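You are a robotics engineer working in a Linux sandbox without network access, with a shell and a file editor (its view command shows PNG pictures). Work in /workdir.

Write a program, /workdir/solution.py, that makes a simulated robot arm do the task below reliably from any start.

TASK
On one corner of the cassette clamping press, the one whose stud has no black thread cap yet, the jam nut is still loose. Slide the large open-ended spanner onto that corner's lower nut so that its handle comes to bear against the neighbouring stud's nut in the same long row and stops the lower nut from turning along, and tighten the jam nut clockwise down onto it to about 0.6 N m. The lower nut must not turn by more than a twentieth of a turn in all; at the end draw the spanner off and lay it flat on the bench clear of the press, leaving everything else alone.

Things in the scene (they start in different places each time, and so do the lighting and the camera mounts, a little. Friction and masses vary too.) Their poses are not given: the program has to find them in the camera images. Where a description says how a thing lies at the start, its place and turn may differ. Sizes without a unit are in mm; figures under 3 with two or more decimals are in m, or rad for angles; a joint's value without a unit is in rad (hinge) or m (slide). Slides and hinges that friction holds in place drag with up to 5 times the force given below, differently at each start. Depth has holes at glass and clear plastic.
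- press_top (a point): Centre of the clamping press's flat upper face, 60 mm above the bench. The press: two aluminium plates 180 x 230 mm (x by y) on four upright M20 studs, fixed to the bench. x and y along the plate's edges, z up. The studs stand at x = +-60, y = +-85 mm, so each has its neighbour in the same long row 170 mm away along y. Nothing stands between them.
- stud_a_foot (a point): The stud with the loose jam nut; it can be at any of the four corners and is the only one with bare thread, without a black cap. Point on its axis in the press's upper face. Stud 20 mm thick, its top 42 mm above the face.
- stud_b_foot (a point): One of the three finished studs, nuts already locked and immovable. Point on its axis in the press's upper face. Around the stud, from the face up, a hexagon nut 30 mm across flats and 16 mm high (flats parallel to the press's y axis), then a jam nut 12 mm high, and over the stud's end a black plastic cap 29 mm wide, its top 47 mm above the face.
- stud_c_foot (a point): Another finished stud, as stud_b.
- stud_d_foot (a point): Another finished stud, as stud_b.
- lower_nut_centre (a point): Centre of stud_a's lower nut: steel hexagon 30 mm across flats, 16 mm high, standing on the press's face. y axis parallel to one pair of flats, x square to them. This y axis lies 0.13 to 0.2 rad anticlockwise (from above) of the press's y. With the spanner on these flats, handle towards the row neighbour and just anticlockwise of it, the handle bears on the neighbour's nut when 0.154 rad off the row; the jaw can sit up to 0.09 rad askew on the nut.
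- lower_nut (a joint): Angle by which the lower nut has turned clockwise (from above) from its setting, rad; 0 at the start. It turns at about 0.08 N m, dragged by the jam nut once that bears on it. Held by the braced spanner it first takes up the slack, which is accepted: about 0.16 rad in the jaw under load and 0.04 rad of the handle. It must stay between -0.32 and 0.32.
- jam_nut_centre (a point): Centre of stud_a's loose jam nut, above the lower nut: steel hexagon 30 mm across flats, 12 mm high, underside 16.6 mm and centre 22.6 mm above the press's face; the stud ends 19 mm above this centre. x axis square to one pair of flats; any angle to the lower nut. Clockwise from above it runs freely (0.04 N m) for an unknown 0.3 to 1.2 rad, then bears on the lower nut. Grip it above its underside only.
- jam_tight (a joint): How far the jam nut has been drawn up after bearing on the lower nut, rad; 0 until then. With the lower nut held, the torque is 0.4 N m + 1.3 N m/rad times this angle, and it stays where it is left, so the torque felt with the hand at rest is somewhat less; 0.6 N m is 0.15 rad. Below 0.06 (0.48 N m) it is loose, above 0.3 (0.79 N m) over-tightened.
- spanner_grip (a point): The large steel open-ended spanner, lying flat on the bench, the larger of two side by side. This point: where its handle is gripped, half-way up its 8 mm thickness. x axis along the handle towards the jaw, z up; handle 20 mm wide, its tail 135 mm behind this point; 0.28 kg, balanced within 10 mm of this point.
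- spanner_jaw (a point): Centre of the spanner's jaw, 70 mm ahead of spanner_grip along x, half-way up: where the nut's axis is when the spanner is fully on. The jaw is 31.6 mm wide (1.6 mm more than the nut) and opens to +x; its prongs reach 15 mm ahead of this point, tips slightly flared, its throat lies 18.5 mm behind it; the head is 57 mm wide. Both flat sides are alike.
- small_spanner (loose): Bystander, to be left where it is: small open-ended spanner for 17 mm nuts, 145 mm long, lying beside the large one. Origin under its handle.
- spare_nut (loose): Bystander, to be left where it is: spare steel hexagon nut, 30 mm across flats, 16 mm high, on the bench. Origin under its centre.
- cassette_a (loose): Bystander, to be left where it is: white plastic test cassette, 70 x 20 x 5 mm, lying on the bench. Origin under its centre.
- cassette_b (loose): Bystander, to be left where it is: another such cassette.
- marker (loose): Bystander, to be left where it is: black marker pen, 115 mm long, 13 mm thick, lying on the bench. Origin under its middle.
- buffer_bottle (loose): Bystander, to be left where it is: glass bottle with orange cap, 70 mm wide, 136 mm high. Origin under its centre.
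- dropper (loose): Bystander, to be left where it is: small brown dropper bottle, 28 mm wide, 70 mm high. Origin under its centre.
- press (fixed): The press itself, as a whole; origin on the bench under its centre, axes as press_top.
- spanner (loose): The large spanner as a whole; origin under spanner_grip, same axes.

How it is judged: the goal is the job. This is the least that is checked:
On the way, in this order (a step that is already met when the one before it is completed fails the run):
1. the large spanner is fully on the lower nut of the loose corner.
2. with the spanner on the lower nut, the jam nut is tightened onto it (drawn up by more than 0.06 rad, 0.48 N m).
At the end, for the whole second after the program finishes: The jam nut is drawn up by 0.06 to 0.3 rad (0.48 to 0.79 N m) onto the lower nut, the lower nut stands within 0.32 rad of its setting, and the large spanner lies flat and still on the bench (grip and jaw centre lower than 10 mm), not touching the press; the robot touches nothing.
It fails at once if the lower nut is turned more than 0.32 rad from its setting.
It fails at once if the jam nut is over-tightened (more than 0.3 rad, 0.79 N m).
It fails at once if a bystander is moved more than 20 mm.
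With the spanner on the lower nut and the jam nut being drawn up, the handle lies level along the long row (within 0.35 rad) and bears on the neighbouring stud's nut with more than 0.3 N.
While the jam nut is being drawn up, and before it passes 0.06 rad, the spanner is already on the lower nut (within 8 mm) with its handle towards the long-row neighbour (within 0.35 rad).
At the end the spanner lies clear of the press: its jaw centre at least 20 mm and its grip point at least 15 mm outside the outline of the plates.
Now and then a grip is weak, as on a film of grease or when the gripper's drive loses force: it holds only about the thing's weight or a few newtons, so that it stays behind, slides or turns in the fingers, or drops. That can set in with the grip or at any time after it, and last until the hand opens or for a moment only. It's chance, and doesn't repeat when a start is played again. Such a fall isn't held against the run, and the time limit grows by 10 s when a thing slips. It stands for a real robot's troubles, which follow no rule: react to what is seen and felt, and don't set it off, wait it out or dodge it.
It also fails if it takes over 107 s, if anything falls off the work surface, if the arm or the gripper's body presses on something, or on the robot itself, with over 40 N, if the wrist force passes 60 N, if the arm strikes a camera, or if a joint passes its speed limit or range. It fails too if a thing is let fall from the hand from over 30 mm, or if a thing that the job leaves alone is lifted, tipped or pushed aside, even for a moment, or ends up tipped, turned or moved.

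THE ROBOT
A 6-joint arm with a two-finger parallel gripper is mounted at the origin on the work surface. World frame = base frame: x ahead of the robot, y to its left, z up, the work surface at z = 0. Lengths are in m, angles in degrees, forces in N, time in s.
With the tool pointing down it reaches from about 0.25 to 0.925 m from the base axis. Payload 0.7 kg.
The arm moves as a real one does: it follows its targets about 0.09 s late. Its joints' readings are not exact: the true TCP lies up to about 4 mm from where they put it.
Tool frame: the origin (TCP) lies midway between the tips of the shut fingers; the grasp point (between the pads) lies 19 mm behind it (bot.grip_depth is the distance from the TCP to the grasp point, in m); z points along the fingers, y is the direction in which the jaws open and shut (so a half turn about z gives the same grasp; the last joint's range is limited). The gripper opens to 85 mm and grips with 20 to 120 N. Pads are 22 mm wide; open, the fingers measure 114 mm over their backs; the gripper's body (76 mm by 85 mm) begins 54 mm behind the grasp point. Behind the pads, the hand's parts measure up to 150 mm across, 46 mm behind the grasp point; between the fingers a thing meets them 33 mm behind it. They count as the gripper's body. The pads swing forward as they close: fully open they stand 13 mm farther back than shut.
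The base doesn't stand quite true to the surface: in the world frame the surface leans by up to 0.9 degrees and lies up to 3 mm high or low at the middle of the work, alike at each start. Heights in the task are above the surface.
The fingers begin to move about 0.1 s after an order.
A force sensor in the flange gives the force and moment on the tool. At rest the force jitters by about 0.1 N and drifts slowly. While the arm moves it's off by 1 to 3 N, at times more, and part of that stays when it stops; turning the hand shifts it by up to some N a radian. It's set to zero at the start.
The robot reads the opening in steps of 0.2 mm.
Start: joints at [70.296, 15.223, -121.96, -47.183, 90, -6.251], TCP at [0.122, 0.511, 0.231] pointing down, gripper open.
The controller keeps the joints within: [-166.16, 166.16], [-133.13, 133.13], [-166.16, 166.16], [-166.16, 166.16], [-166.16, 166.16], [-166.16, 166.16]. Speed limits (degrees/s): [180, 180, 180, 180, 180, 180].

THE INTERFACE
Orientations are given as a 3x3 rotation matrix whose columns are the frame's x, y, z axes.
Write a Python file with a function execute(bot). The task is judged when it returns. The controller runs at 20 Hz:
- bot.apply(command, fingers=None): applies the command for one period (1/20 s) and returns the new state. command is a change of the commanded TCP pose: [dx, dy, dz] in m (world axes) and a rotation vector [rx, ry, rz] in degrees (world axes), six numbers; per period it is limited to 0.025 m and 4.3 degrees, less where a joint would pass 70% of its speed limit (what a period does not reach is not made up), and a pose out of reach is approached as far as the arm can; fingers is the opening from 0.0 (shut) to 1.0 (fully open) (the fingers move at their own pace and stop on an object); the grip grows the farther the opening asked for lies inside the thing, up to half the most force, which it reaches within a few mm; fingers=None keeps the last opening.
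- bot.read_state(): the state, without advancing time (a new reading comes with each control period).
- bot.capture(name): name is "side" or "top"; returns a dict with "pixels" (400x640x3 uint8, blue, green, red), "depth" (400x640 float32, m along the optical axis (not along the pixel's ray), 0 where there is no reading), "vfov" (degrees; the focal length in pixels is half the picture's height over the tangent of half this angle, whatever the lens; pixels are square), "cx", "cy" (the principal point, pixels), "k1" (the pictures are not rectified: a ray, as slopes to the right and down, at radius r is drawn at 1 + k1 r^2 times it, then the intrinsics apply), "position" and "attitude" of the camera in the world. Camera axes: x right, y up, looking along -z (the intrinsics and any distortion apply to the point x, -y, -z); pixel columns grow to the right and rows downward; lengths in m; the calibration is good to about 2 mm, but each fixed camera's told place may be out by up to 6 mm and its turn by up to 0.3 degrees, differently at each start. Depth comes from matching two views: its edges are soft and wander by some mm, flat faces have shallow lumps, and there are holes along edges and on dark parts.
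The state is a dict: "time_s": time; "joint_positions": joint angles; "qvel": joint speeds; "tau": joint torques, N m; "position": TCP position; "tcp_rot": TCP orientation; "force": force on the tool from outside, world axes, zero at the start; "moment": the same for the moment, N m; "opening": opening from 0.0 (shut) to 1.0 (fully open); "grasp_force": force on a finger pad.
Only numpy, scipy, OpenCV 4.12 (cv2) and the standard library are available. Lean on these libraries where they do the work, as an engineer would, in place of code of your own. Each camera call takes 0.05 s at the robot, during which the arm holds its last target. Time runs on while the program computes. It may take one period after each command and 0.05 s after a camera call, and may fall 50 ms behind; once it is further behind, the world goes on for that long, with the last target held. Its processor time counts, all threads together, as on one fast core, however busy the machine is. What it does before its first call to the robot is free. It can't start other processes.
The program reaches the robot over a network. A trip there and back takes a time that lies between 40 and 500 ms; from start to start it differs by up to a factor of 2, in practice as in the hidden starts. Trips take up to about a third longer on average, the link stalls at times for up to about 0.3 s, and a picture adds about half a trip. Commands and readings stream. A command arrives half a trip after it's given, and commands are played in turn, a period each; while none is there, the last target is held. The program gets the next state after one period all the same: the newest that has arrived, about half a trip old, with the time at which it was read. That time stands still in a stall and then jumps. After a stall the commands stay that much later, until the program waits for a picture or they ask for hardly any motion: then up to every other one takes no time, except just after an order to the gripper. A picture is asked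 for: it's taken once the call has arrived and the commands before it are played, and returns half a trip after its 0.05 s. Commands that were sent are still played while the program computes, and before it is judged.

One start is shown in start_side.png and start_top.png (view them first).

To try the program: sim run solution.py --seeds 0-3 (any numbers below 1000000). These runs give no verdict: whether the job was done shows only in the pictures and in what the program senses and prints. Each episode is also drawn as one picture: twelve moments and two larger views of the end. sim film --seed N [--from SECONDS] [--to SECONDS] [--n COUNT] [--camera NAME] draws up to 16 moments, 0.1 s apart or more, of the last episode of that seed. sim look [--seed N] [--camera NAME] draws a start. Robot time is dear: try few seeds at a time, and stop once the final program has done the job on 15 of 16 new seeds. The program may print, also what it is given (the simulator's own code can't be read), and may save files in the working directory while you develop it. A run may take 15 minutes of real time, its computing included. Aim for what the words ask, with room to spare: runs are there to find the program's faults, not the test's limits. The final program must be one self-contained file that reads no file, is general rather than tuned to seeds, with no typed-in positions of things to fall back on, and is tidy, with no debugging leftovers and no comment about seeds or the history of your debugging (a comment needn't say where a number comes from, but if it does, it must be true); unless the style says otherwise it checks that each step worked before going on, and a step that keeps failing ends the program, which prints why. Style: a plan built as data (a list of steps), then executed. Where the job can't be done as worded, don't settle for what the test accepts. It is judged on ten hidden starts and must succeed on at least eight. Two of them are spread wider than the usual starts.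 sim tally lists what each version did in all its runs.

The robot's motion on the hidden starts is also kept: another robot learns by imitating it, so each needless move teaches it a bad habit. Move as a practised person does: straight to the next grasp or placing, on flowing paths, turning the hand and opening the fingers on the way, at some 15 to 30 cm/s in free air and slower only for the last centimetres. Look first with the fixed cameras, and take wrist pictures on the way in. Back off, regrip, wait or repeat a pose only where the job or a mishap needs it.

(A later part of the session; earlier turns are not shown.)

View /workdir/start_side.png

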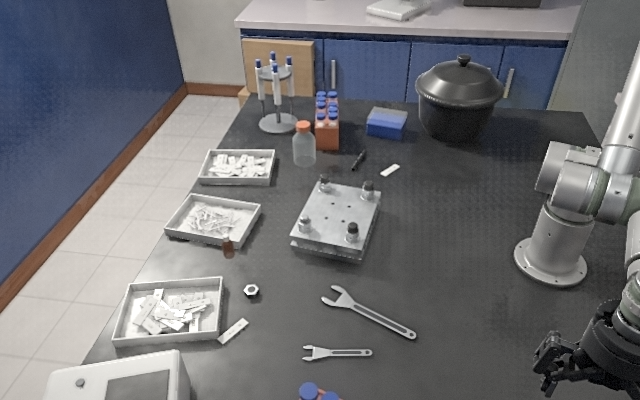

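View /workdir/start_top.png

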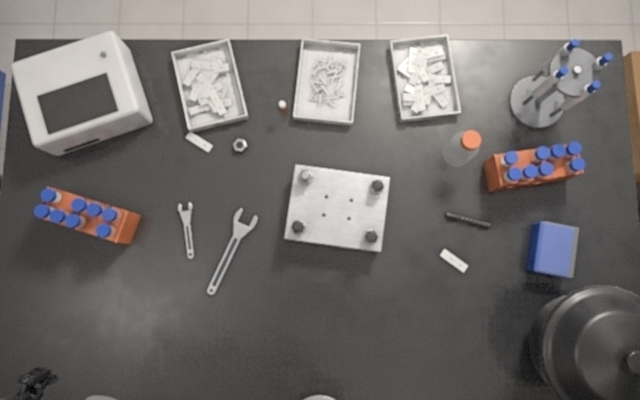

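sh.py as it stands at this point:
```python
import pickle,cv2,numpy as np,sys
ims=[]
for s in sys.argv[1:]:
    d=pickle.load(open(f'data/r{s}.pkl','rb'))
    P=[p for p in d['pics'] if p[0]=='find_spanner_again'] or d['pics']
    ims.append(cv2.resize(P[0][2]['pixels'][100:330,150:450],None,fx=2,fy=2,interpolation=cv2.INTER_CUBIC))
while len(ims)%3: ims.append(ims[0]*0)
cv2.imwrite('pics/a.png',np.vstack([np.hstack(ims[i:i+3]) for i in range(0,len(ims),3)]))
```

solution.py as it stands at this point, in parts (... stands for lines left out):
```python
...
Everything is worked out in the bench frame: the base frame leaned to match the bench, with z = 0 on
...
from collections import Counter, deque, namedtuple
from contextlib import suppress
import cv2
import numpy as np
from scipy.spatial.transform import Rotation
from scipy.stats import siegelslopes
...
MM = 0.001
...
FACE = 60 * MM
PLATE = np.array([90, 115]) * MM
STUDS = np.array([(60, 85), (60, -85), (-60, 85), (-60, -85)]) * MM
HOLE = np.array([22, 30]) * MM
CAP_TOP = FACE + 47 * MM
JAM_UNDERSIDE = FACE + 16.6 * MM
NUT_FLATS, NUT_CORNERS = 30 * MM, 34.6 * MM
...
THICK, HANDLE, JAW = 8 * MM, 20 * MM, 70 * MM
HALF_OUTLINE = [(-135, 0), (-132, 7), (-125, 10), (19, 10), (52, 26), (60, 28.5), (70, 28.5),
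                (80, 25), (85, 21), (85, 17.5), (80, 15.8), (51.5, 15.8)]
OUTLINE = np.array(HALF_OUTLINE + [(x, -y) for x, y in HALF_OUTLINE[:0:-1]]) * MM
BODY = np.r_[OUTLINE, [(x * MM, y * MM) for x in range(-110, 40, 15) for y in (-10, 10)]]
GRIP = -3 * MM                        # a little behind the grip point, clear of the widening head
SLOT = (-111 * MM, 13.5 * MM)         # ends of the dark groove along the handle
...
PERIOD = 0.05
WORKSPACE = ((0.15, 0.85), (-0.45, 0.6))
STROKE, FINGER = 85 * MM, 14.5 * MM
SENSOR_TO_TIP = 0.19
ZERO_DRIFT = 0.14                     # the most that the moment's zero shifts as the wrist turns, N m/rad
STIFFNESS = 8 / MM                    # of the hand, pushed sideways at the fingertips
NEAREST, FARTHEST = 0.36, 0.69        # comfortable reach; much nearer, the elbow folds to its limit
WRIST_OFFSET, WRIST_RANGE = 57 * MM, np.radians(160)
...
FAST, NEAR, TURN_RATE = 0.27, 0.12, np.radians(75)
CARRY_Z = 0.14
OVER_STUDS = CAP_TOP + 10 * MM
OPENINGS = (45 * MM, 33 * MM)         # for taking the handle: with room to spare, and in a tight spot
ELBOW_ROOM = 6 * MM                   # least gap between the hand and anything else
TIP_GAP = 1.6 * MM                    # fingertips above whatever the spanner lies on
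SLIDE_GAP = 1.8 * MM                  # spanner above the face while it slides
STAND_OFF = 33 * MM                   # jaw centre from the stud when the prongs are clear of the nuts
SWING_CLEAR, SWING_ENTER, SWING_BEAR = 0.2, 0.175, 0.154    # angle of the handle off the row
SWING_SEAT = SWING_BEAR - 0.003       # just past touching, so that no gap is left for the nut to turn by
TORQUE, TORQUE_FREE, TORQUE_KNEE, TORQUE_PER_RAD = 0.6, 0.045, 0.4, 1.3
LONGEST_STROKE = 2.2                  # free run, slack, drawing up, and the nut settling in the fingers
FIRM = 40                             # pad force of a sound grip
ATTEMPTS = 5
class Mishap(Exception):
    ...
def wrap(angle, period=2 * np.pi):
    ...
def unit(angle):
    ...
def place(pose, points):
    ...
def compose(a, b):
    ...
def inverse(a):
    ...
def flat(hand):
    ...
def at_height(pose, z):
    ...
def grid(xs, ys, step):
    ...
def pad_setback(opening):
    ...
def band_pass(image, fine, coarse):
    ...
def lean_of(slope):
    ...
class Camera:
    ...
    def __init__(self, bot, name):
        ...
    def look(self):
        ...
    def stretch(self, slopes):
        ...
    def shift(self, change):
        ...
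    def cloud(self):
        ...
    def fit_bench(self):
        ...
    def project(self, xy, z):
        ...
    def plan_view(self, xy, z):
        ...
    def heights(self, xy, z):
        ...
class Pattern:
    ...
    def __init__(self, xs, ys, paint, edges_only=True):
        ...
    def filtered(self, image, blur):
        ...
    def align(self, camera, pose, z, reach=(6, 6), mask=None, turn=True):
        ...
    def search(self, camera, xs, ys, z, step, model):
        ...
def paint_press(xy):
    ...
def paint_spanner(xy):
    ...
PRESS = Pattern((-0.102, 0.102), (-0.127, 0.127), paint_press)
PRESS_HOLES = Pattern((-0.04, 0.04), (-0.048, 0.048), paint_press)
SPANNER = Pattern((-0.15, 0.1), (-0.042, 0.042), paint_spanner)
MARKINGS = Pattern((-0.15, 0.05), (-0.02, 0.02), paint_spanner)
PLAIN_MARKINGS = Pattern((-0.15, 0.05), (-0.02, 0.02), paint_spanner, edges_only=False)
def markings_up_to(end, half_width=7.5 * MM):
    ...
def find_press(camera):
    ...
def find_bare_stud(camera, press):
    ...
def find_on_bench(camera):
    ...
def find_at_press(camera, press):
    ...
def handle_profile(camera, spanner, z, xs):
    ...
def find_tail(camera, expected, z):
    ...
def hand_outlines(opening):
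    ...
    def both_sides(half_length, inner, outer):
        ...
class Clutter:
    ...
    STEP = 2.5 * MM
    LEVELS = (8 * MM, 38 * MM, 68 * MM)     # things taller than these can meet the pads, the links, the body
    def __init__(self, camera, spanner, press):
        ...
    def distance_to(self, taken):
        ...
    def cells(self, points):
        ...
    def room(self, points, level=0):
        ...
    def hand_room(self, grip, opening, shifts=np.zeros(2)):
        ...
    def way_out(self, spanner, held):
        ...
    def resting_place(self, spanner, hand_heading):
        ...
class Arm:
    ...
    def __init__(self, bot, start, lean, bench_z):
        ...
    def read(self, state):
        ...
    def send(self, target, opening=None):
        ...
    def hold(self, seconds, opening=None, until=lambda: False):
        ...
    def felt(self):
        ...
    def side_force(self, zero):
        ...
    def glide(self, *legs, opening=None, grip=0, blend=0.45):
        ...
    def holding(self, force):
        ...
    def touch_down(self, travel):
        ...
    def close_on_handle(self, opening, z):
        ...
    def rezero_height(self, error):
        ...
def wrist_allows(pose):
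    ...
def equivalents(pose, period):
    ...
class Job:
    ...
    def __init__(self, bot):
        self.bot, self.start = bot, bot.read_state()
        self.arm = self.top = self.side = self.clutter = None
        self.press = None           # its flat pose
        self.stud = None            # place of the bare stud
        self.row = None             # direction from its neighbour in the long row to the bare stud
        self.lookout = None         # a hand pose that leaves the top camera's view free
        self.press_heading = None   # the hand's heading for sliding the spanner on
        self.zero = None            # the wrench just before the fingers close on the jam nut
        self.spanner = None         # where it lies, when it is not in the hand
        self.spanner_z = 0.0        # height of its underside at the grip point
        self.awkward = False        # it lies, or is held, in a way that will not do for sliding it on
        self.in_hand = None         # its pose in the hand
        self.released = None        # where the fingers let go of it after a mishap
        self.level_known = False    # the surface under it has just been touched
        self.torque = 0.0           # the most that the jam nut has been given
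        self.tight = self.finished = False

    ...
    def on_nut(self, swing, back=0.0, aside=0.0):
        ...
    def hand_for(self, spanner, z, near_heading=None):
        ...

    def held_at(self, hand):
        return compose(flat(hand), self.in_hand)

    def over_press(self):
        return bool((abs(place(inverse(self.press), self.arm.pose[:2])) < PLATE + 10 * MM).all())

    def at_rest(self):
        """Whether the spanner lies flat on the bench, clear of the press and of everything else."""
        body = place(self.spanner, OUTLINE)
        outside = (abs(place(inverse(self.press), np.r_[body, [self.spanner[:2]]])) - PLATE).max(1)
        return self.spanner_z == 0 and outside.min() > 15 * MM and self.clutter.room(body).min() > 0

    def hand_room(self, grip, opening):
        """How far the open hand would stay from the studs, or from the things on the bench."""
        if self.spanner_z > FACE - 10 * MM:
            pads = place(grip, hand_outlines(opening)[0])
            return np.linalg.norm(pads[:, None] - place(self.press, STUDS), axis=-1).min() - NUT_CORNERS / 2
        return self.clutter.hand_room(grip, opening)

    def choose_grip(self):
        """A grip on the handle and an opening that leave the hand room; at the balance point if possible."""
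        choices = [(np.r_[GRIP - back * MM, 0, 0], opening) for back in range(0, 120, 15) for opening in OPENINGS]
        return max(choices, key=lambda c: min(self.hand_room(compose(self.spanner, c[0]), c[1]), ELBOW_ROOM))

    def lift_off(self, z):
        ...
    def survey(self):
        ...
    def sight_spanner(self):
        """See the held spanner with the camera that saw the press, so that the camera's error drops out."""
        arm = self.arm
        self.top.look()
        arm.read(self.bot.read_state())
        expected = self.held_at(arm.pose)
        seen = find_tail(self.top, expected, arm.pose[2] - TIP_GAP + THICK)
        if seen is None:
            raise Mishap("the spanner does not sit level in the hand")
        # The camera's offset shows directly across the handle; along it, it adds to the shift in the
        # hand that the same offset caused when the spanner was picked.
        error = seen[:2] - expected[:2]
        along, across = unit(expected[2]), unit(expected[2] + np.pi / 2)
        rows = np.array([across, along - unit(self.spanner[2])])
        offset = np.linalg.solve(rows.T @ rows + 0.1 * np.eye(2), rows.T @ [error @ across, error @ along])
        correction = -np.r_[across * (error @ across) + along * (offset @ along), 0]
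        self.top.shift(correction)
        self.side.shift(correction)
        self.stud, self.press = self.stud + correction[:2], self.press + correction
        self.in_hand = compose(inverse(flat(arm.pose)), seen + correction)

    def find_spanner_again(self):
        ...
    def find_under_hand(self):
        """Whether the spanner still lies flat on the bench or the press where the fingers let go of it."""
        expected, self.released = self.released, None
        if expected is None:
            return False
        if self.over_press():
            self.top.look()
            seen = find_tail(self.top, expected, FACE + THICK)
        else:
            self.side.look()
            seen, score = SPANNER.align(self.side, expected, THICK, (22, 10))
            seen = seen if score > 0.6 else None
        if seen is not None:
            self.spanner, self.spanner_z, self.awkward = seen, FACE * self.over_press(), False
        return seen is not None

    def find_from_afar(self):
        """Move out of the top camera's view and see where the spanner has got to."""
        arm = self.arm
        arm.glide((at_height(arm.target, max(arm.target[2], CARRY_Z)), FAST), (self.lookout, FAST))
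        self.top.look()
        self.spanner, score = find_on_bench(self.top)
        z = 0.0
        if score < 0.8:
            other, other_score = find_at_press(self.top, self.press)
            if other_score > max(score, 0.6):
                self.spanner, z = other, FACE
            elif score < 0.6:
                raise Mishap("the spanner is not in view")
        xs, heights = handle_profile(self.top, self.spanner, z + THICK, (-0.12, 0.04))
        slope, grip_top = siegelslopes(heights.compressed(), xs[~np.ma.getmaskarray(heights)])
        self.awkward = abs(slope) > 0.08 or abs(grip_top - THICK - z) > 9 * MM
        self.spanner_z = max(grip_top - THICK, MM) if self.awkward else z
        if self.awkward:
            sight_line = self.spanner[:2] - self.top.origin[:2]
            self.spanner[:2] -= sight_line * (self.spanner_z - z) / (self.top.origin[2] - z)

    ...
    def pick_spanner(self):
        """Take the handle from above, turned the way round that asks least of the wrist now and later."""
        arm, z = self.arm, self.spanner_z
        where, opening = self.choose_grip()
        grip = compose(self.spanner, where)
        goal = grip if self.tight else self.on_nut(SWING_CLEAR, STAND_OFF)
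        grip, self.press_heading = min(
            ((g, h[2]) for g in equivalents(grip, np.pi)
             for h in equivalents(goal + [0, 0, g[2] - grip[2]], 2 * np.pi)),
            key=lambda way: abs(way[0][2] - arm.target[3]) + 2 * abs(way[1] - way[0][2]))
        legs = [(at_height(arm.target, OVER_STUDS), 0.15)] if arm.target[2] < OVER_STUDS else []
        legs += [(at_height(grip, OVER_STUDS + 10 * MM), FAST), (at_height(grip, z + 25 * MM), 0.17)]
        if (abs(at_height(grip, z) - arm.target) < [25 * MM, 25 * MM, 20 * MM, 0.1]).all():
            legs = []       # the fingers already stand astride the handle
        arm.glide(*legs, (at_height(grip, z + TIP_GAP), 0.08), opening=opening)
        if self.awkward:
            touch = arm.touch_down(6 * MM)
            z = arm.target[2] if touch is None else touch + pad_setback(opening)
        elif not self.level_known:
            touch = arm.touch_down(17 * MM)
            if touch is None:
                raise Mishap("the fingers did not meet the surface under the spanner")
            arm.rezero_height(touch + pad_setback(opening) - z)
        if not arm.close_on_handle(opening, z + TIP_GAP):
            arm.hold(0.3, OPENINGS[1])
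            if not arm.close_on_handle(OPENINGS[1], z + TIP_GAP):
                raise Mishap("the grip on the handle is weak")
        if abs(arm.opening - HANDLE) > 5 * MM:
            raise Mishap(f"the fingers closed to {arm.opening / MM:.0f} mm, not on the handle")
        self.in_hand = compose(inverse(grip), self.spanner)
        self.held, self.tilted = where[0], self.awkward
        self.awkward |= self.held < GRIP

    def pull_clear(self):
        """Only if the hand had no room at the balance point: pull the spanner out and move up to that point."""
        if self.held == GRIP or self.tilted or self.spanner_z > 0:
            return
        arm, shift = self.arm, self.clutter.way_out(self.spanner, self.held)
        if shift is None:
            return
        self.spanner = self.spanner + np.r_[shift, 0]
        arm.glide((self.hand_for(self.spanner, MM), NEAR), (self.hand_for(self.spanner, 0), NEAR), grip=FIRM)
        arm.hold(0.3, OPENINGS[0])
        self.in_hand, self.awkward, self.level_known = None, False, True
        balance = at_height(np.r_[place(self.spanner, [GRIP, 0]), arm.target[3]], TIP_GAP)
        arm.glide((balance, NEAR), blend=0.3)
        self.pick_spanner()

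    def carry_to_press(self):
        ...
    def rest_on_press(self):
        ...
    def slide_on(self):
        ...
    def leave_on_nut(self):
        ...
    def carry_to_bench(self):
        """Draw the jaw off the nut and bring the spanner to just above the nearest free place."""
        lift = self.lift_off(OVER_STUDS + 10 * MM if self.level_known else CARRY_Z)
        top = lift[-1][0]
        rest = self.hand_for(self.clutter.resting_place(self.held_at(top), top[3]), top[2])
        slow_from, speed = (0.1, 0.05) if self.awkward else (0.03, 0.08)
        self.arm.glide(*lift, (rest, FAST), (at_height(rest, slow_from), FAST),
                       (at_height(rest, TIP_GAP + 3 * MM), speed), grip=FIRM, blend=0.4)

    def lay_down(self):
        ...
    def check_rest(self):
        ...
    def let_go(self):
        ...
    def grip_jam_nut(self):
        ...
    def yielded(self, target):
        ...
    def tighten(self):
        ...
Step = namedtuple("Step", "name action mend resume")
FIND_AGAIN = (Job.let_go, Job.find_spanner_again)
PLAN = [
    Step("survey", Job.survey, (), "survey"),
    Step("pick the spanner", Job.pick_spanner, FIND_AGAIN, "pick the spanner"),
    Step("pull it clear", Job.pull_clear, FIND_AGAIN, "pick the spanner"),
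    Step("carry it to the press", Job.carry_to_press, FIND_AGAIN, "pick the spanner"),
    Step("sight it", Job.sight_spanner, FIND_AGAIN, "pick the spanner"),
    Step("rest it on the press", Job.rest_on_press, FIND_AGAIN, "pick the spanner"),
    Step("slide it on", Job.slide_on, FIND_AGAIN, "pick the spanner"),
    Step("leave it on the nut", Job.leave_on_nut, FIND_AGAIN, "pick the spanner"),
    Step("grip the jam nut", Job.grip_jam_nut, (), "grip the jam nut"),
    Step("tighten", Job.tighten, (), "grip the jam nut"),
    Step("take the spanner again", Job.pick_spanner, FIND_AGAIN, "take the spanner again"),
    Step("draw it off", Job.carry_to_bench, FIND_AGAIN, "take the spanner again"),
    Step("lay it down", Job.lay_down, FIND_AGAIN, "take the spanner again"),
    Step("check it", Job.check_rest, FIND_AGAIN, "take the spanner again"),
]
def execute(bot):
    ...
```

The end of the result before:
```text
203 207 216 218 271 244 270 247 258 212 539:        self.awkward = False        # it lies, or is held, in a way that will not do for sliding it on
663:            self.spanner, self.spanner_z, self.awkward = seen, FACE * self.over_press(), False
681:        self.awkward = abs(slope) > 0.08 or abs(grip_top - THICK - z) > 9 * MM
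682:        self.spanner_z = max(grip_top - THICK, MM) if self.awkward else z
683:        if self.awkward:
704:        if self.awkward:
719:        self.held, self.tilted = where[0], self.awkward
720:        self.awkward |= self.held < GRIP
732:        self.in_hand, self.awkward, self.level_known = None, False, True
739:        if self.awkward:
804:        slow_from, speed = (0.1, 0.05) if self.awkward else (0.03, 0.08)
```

```bash
cd /workdir && python3 - <<'E'
s=open('/workdir/solution.py').read()
def R(a,b):
    global s
    assert s.count(a)==1,a
    s=s.replace(a,b)
R("        self.awkward = False        # it lies, or is held, in a way that will not do for sliding it on\n",
"        self.slope = None           # its rise towards the jaw, if it does not lie flat\n        self.held = GRIP            # where along the handle the fingers took it\n")
R("self.spanner, self.spanner_z, self.awkward = seen, FACE * self.over_press(), False","self.spanner, self.spanner_z, self.slope = seen, FACE * self.over_press(), None")
R('''        self.awkward = abs(slope) > 0.08 or abs(grip_top - THICK - z) > 9 * MM
        self.spanner_z = max(grip_top - THICK, MM) if self.awkward else z
        if self.awkward:
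''','''        self.spanner_z, self.slope = z, None
        if abs(slope) > 0.08 or abs(grip_top - THICK - z) > 9 * MM:
            self.spanner_z, self.slope = max(grip_top - THICK, MM), slope
''')
R('''        arm, z = self.arm, self.spanner_z
        where, opening = self.choose_grip()
        grip = compose(self.spanner, where)
''','''        arm = self.arm
        self.held, opening = self.choose_grip()
        grip = compose(self.spanner, np.r_[self.held, 0, 0])
        z = max(self.spanner_z + (self.slope or 0) * self.held, 0)
''')
R('''        if self.awkward:
            touch = arm.touch_down(6 * MM)''','''        if self.slope is not None:
            touch = arm.touch_down(6 * MM)''')
R('''        self.held, self.tilted = where[0], self.awkward
        self.awkward |= self.held < GRIP
''','')
R("self.held == GRIP or self.tilted or self.spanner_z > 0","self.held == GRIP or self.spanner_z > 0")
R("self.in_hand, self.awkward, self.level_known = None, False, True","self.in_hand, self.level_known = None, True")
R("        if self.awkward:\n            self.arm.glide","        if self.awkward():\n            self.arm.glide")
R("if self.awkward else","if self.awkward() else")
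R('''    def at_rest(self):''','''    def awkward(self):
        """Whether the spanner was taken in a way that will not do for sliding it on."""
        return self.slope is not None or self.held != GRIP

    def at_rest(self):''')
R('''        choices = [(np.r_[GRIP - back * MM, 0, 0], opening) for back in range(0, 120, 15) for opening in OPENINGS]
        return max(choices, key=lambda c: min(self.hand_room(compose(self.spanner, c[0]), c[1]), ELBOW_ROOM))
''','''        choices = [(GRIP - back * MM, opening) for back in range(0, 120, 15) for opening in OPENINGS]
        return max(choices, key=lambda choice: min(self.hand_room(*choice), ELBOW_ROOM))
''')
R('''    def hand_room(self, grip, opening):
        """How far the open hand would stay from the studs, or from the things on the bench."""
''','''    def hand_room(self, held, opening):
        """How far the open hand would stay from the studs, or from the things on the bench."""
        grip = compose(self.spanner, np.r_[held, 0, 0])
''')
R("A grip on the handle and an opening that leave the hand room; at the balance point if possible.","A place on the handle and an opening that leave the hand room; the balance point if possible.")
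open('/workdir/solution.py','w').write(s)
E
cat > off.py <<'E'
import pickle,sys,numpy as np,cv2,time
from solution import *
np.set_printoptions(precision=1,suppress=True,linewidth=200)
class B:
    def __init__(s,n): s.d=pickle.load(open(f'data/s{n}.pkl','rb'))
    def read_state(s): return s.d['s']
    def capture(s,n): return s.d[n+'0']
ims=[]
for n in map(int,sys.argv[1:]):
    t=time.time();j=Job(B(n));j.survey();t=time.time()-t
    g,o=j.choose_grip();t1=time.time();w=j.clutter.way_out(j.spanner,g) if g!=GRIP else np.zeros(2);t1=time.time()-t1
    cl=j.top.cloud();r=cl[(cl[...,1]>.4)&(cl[...,1]<.6)&(cl[...,0]>.4)&(cl[...,0]<.62),2]
    print(n,'t %.2f %.2f'%(t,t1),'score %.2f'%find_on_bench(j.top)[1],'grip',round(g*1e3),o*1e3,'room',np.array([j.hand_room(GRIP,op) for op in OPENINGS])*1e3,'out',w if w is None else w*1e3,'rack %.3f'%np.sort(r)[-5])
    if n>100:
        im=cv2.cvtColor(np.uint8(j.top.plan_view(j.clutter.xy,3*MM).clip(0,255)),cv2.COLOR_GRAY2BGR)
        for k in range(3): im[j.clutter.distances[k]==0]=[(0,0,200),(0,200,200),(200,0,200)][k]
        im=cv2.resize(im,None,fx=3,fy=3,interpolation=0)
        px=lambda p:np.int32((p-j.clutter.xy[0,0])/j.clutter.STEP*3+1)
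        cv2.polylines(im,[px(place(j.spanner,OUTLINE))],1,(0,255,0))
        if w is not None: cv2.polylines(im,[px(place(j.spanner,OUTLINE)+w)],1,(255,255,0))
        for k,ol in enumerate(hand_outlines(o)):
            for p in px(place(j.spanner,ol+[g,0])): cv2.circle(im,tuple(map(int,p)),1,[(0,0,255),(0,255,255),(255,0,255)][k])
        c=px(j.spanner[:2]);im=cv2.copyMakeBorder(im,200,200,200,200,0)[c[1]:c[1]+400,c[0]:c[0]+400].copy();cv2.putText(im,str(n),(5,20),0,.7,(255,255,255));ims.append(im)
while len(ims)%4: ims.append(ims[0]*0)
cv2.imwrite('pics/a.png',np.vstack([np.hstack(ims[i:i+4]) for i in range(0,len(ims),4)]))
E
python3 off.py $(seq 0 19) 101 203 207 216 218 271 244 270 247 258 212
```

View /workdir/pics/a.png

```text
0 t 0.38 0.00 score 0.94 grip -3 45.0 room [67.5 72.5] out [0. 0.] rack 0.122
1 t 0.37 0.00 score 0.95 grip -3 45.0 room [52.9 52.9] out [0. 0.] rack 0.120
2 t 0.33 0.00 score 0.89 grip -3 45.0 room [56.4 60.4] out [0. 0.] rack 0.121
3 t 0.34 0.00 score 0.96 grip -3 45.0 room [33.5 37.5] out [0. 0.] rack 0.121
4 t 0.34 0.00 score 0.95 grip -3 45.0 room [67.4 73.9] out [0. 0.] rack 0.122
5 t 0.35 0.00 score 0.93 grip -3 45.0 room [67.5 72.5] out [0. 0.] rack 0.120
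6 t 0.36 0.00 score 0.95 grip -3 45.0 room [85.  87.5] out [0. 0.] rack 0.120
7 t 0.34 0.00 score 0.95 grip -3 45.0 room [30. 35.] out [0. 0.] rack 0.123
8 t 0.33 0.00 score 0.89 grip -3 45.0 room [76.4 78.9] out [0. 0.] rack 0.122
9 t 0.34 0.00 score 0.95 grip -3 45.0 room [59.4 62.9] out [0. 0.] rack 0.121
10 t 0.36 0.00 score 0.96 grip -3 45.0 room [20. 25.] out [0. 0.] rack 0.123
11 t 0.34 0.00 score 0.87 grip -3 45.0 room [51.4 57.4] out [0. 0.] rack 0.122
12 t 0.34 0.00 score 0.96 grip -3 45.0 room [18. 24.] out [0. 0.] rack 0.121
13 t 0.34 0.00 score 0.93 grip -3 45.0 room [97.4 97.4] out [0. 0.] rack 0.122
14 t 0.35 0.00 score 0.92 grip -3 45.0 room [24.5 28.5] out [0. 0.] rack 0.121
15 t 0.34 0.00 score 0.94 grip -3 45.0 room [75.5 81.5] out [0. 0.] rack 0.121
16 t 0.34 0.00 score 0.87 grip -3 45.0 room [28.5 28.5] out [0. 0.] rack 0.122
17 t 0.36 0.00 score 0.95 grip -3 45.0 room [130. 130.] out [0. 0.] rack 0.123
18 t 0.35 0.00 score 0.88 grip -3 45.0 room [58.9 62.4] out [0. 0.] rack 0.124
19 t 0.32 0.00 score 0.93 grip -3 45.0 room [65.  68.5] out [0. 0.] rack 0.121
101 t 0.33 0.00 score 0.87 grip -3 45.0 room [20. 20.] out [0. 0.] rack 0.122
203 t 0.34 0.03 score 0.87 grip -48 45.0 room [0. 0.] out [-5.2 29.5] rack 0.121
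207 t 0.35 0.00 score 0.89 grip -3 45.0 room [15. 20.] out [0. 0.] rack 0.121
216 t 0.32 0.00 score 0.93 grip -3 45.0 room [7.5 7.5] out [0. 0.] rack 0.121
218 t 0.34 0.00 score 0.93 grip -3 45.0 room [21.5 26.5] out [0. 0.] rack 0.121
271 t 0.36 0.03 score 0.88 grip -108 45.0 room [0. 0.] out [-27.5  47.6] rack 0.122
244 t 0.34 0.00 score 0.92 grip -3 33.0 room [ 5.  10.5] out [0. 0.] rack 0.123
270 t 0.36 0.00 score 0.89 grip -3 45.0 room [12.5 17.5] out [0. 0.] rack 0.122
247 t 0.35 0.04 score 0.95 grip -18 45.0 room [0. 5.] out [-2.6 14.8] rack 0.121
258 t 0.34 0.04 score 0.86 grip -78 45.0 room [0. 0.] out [ 10.3 -28.2] rack 0.120
212 t 0.36 0.00 score 0.94 grip -3 45.0 room [81.4 82.4] out [0. 0.] rack 0.123
```

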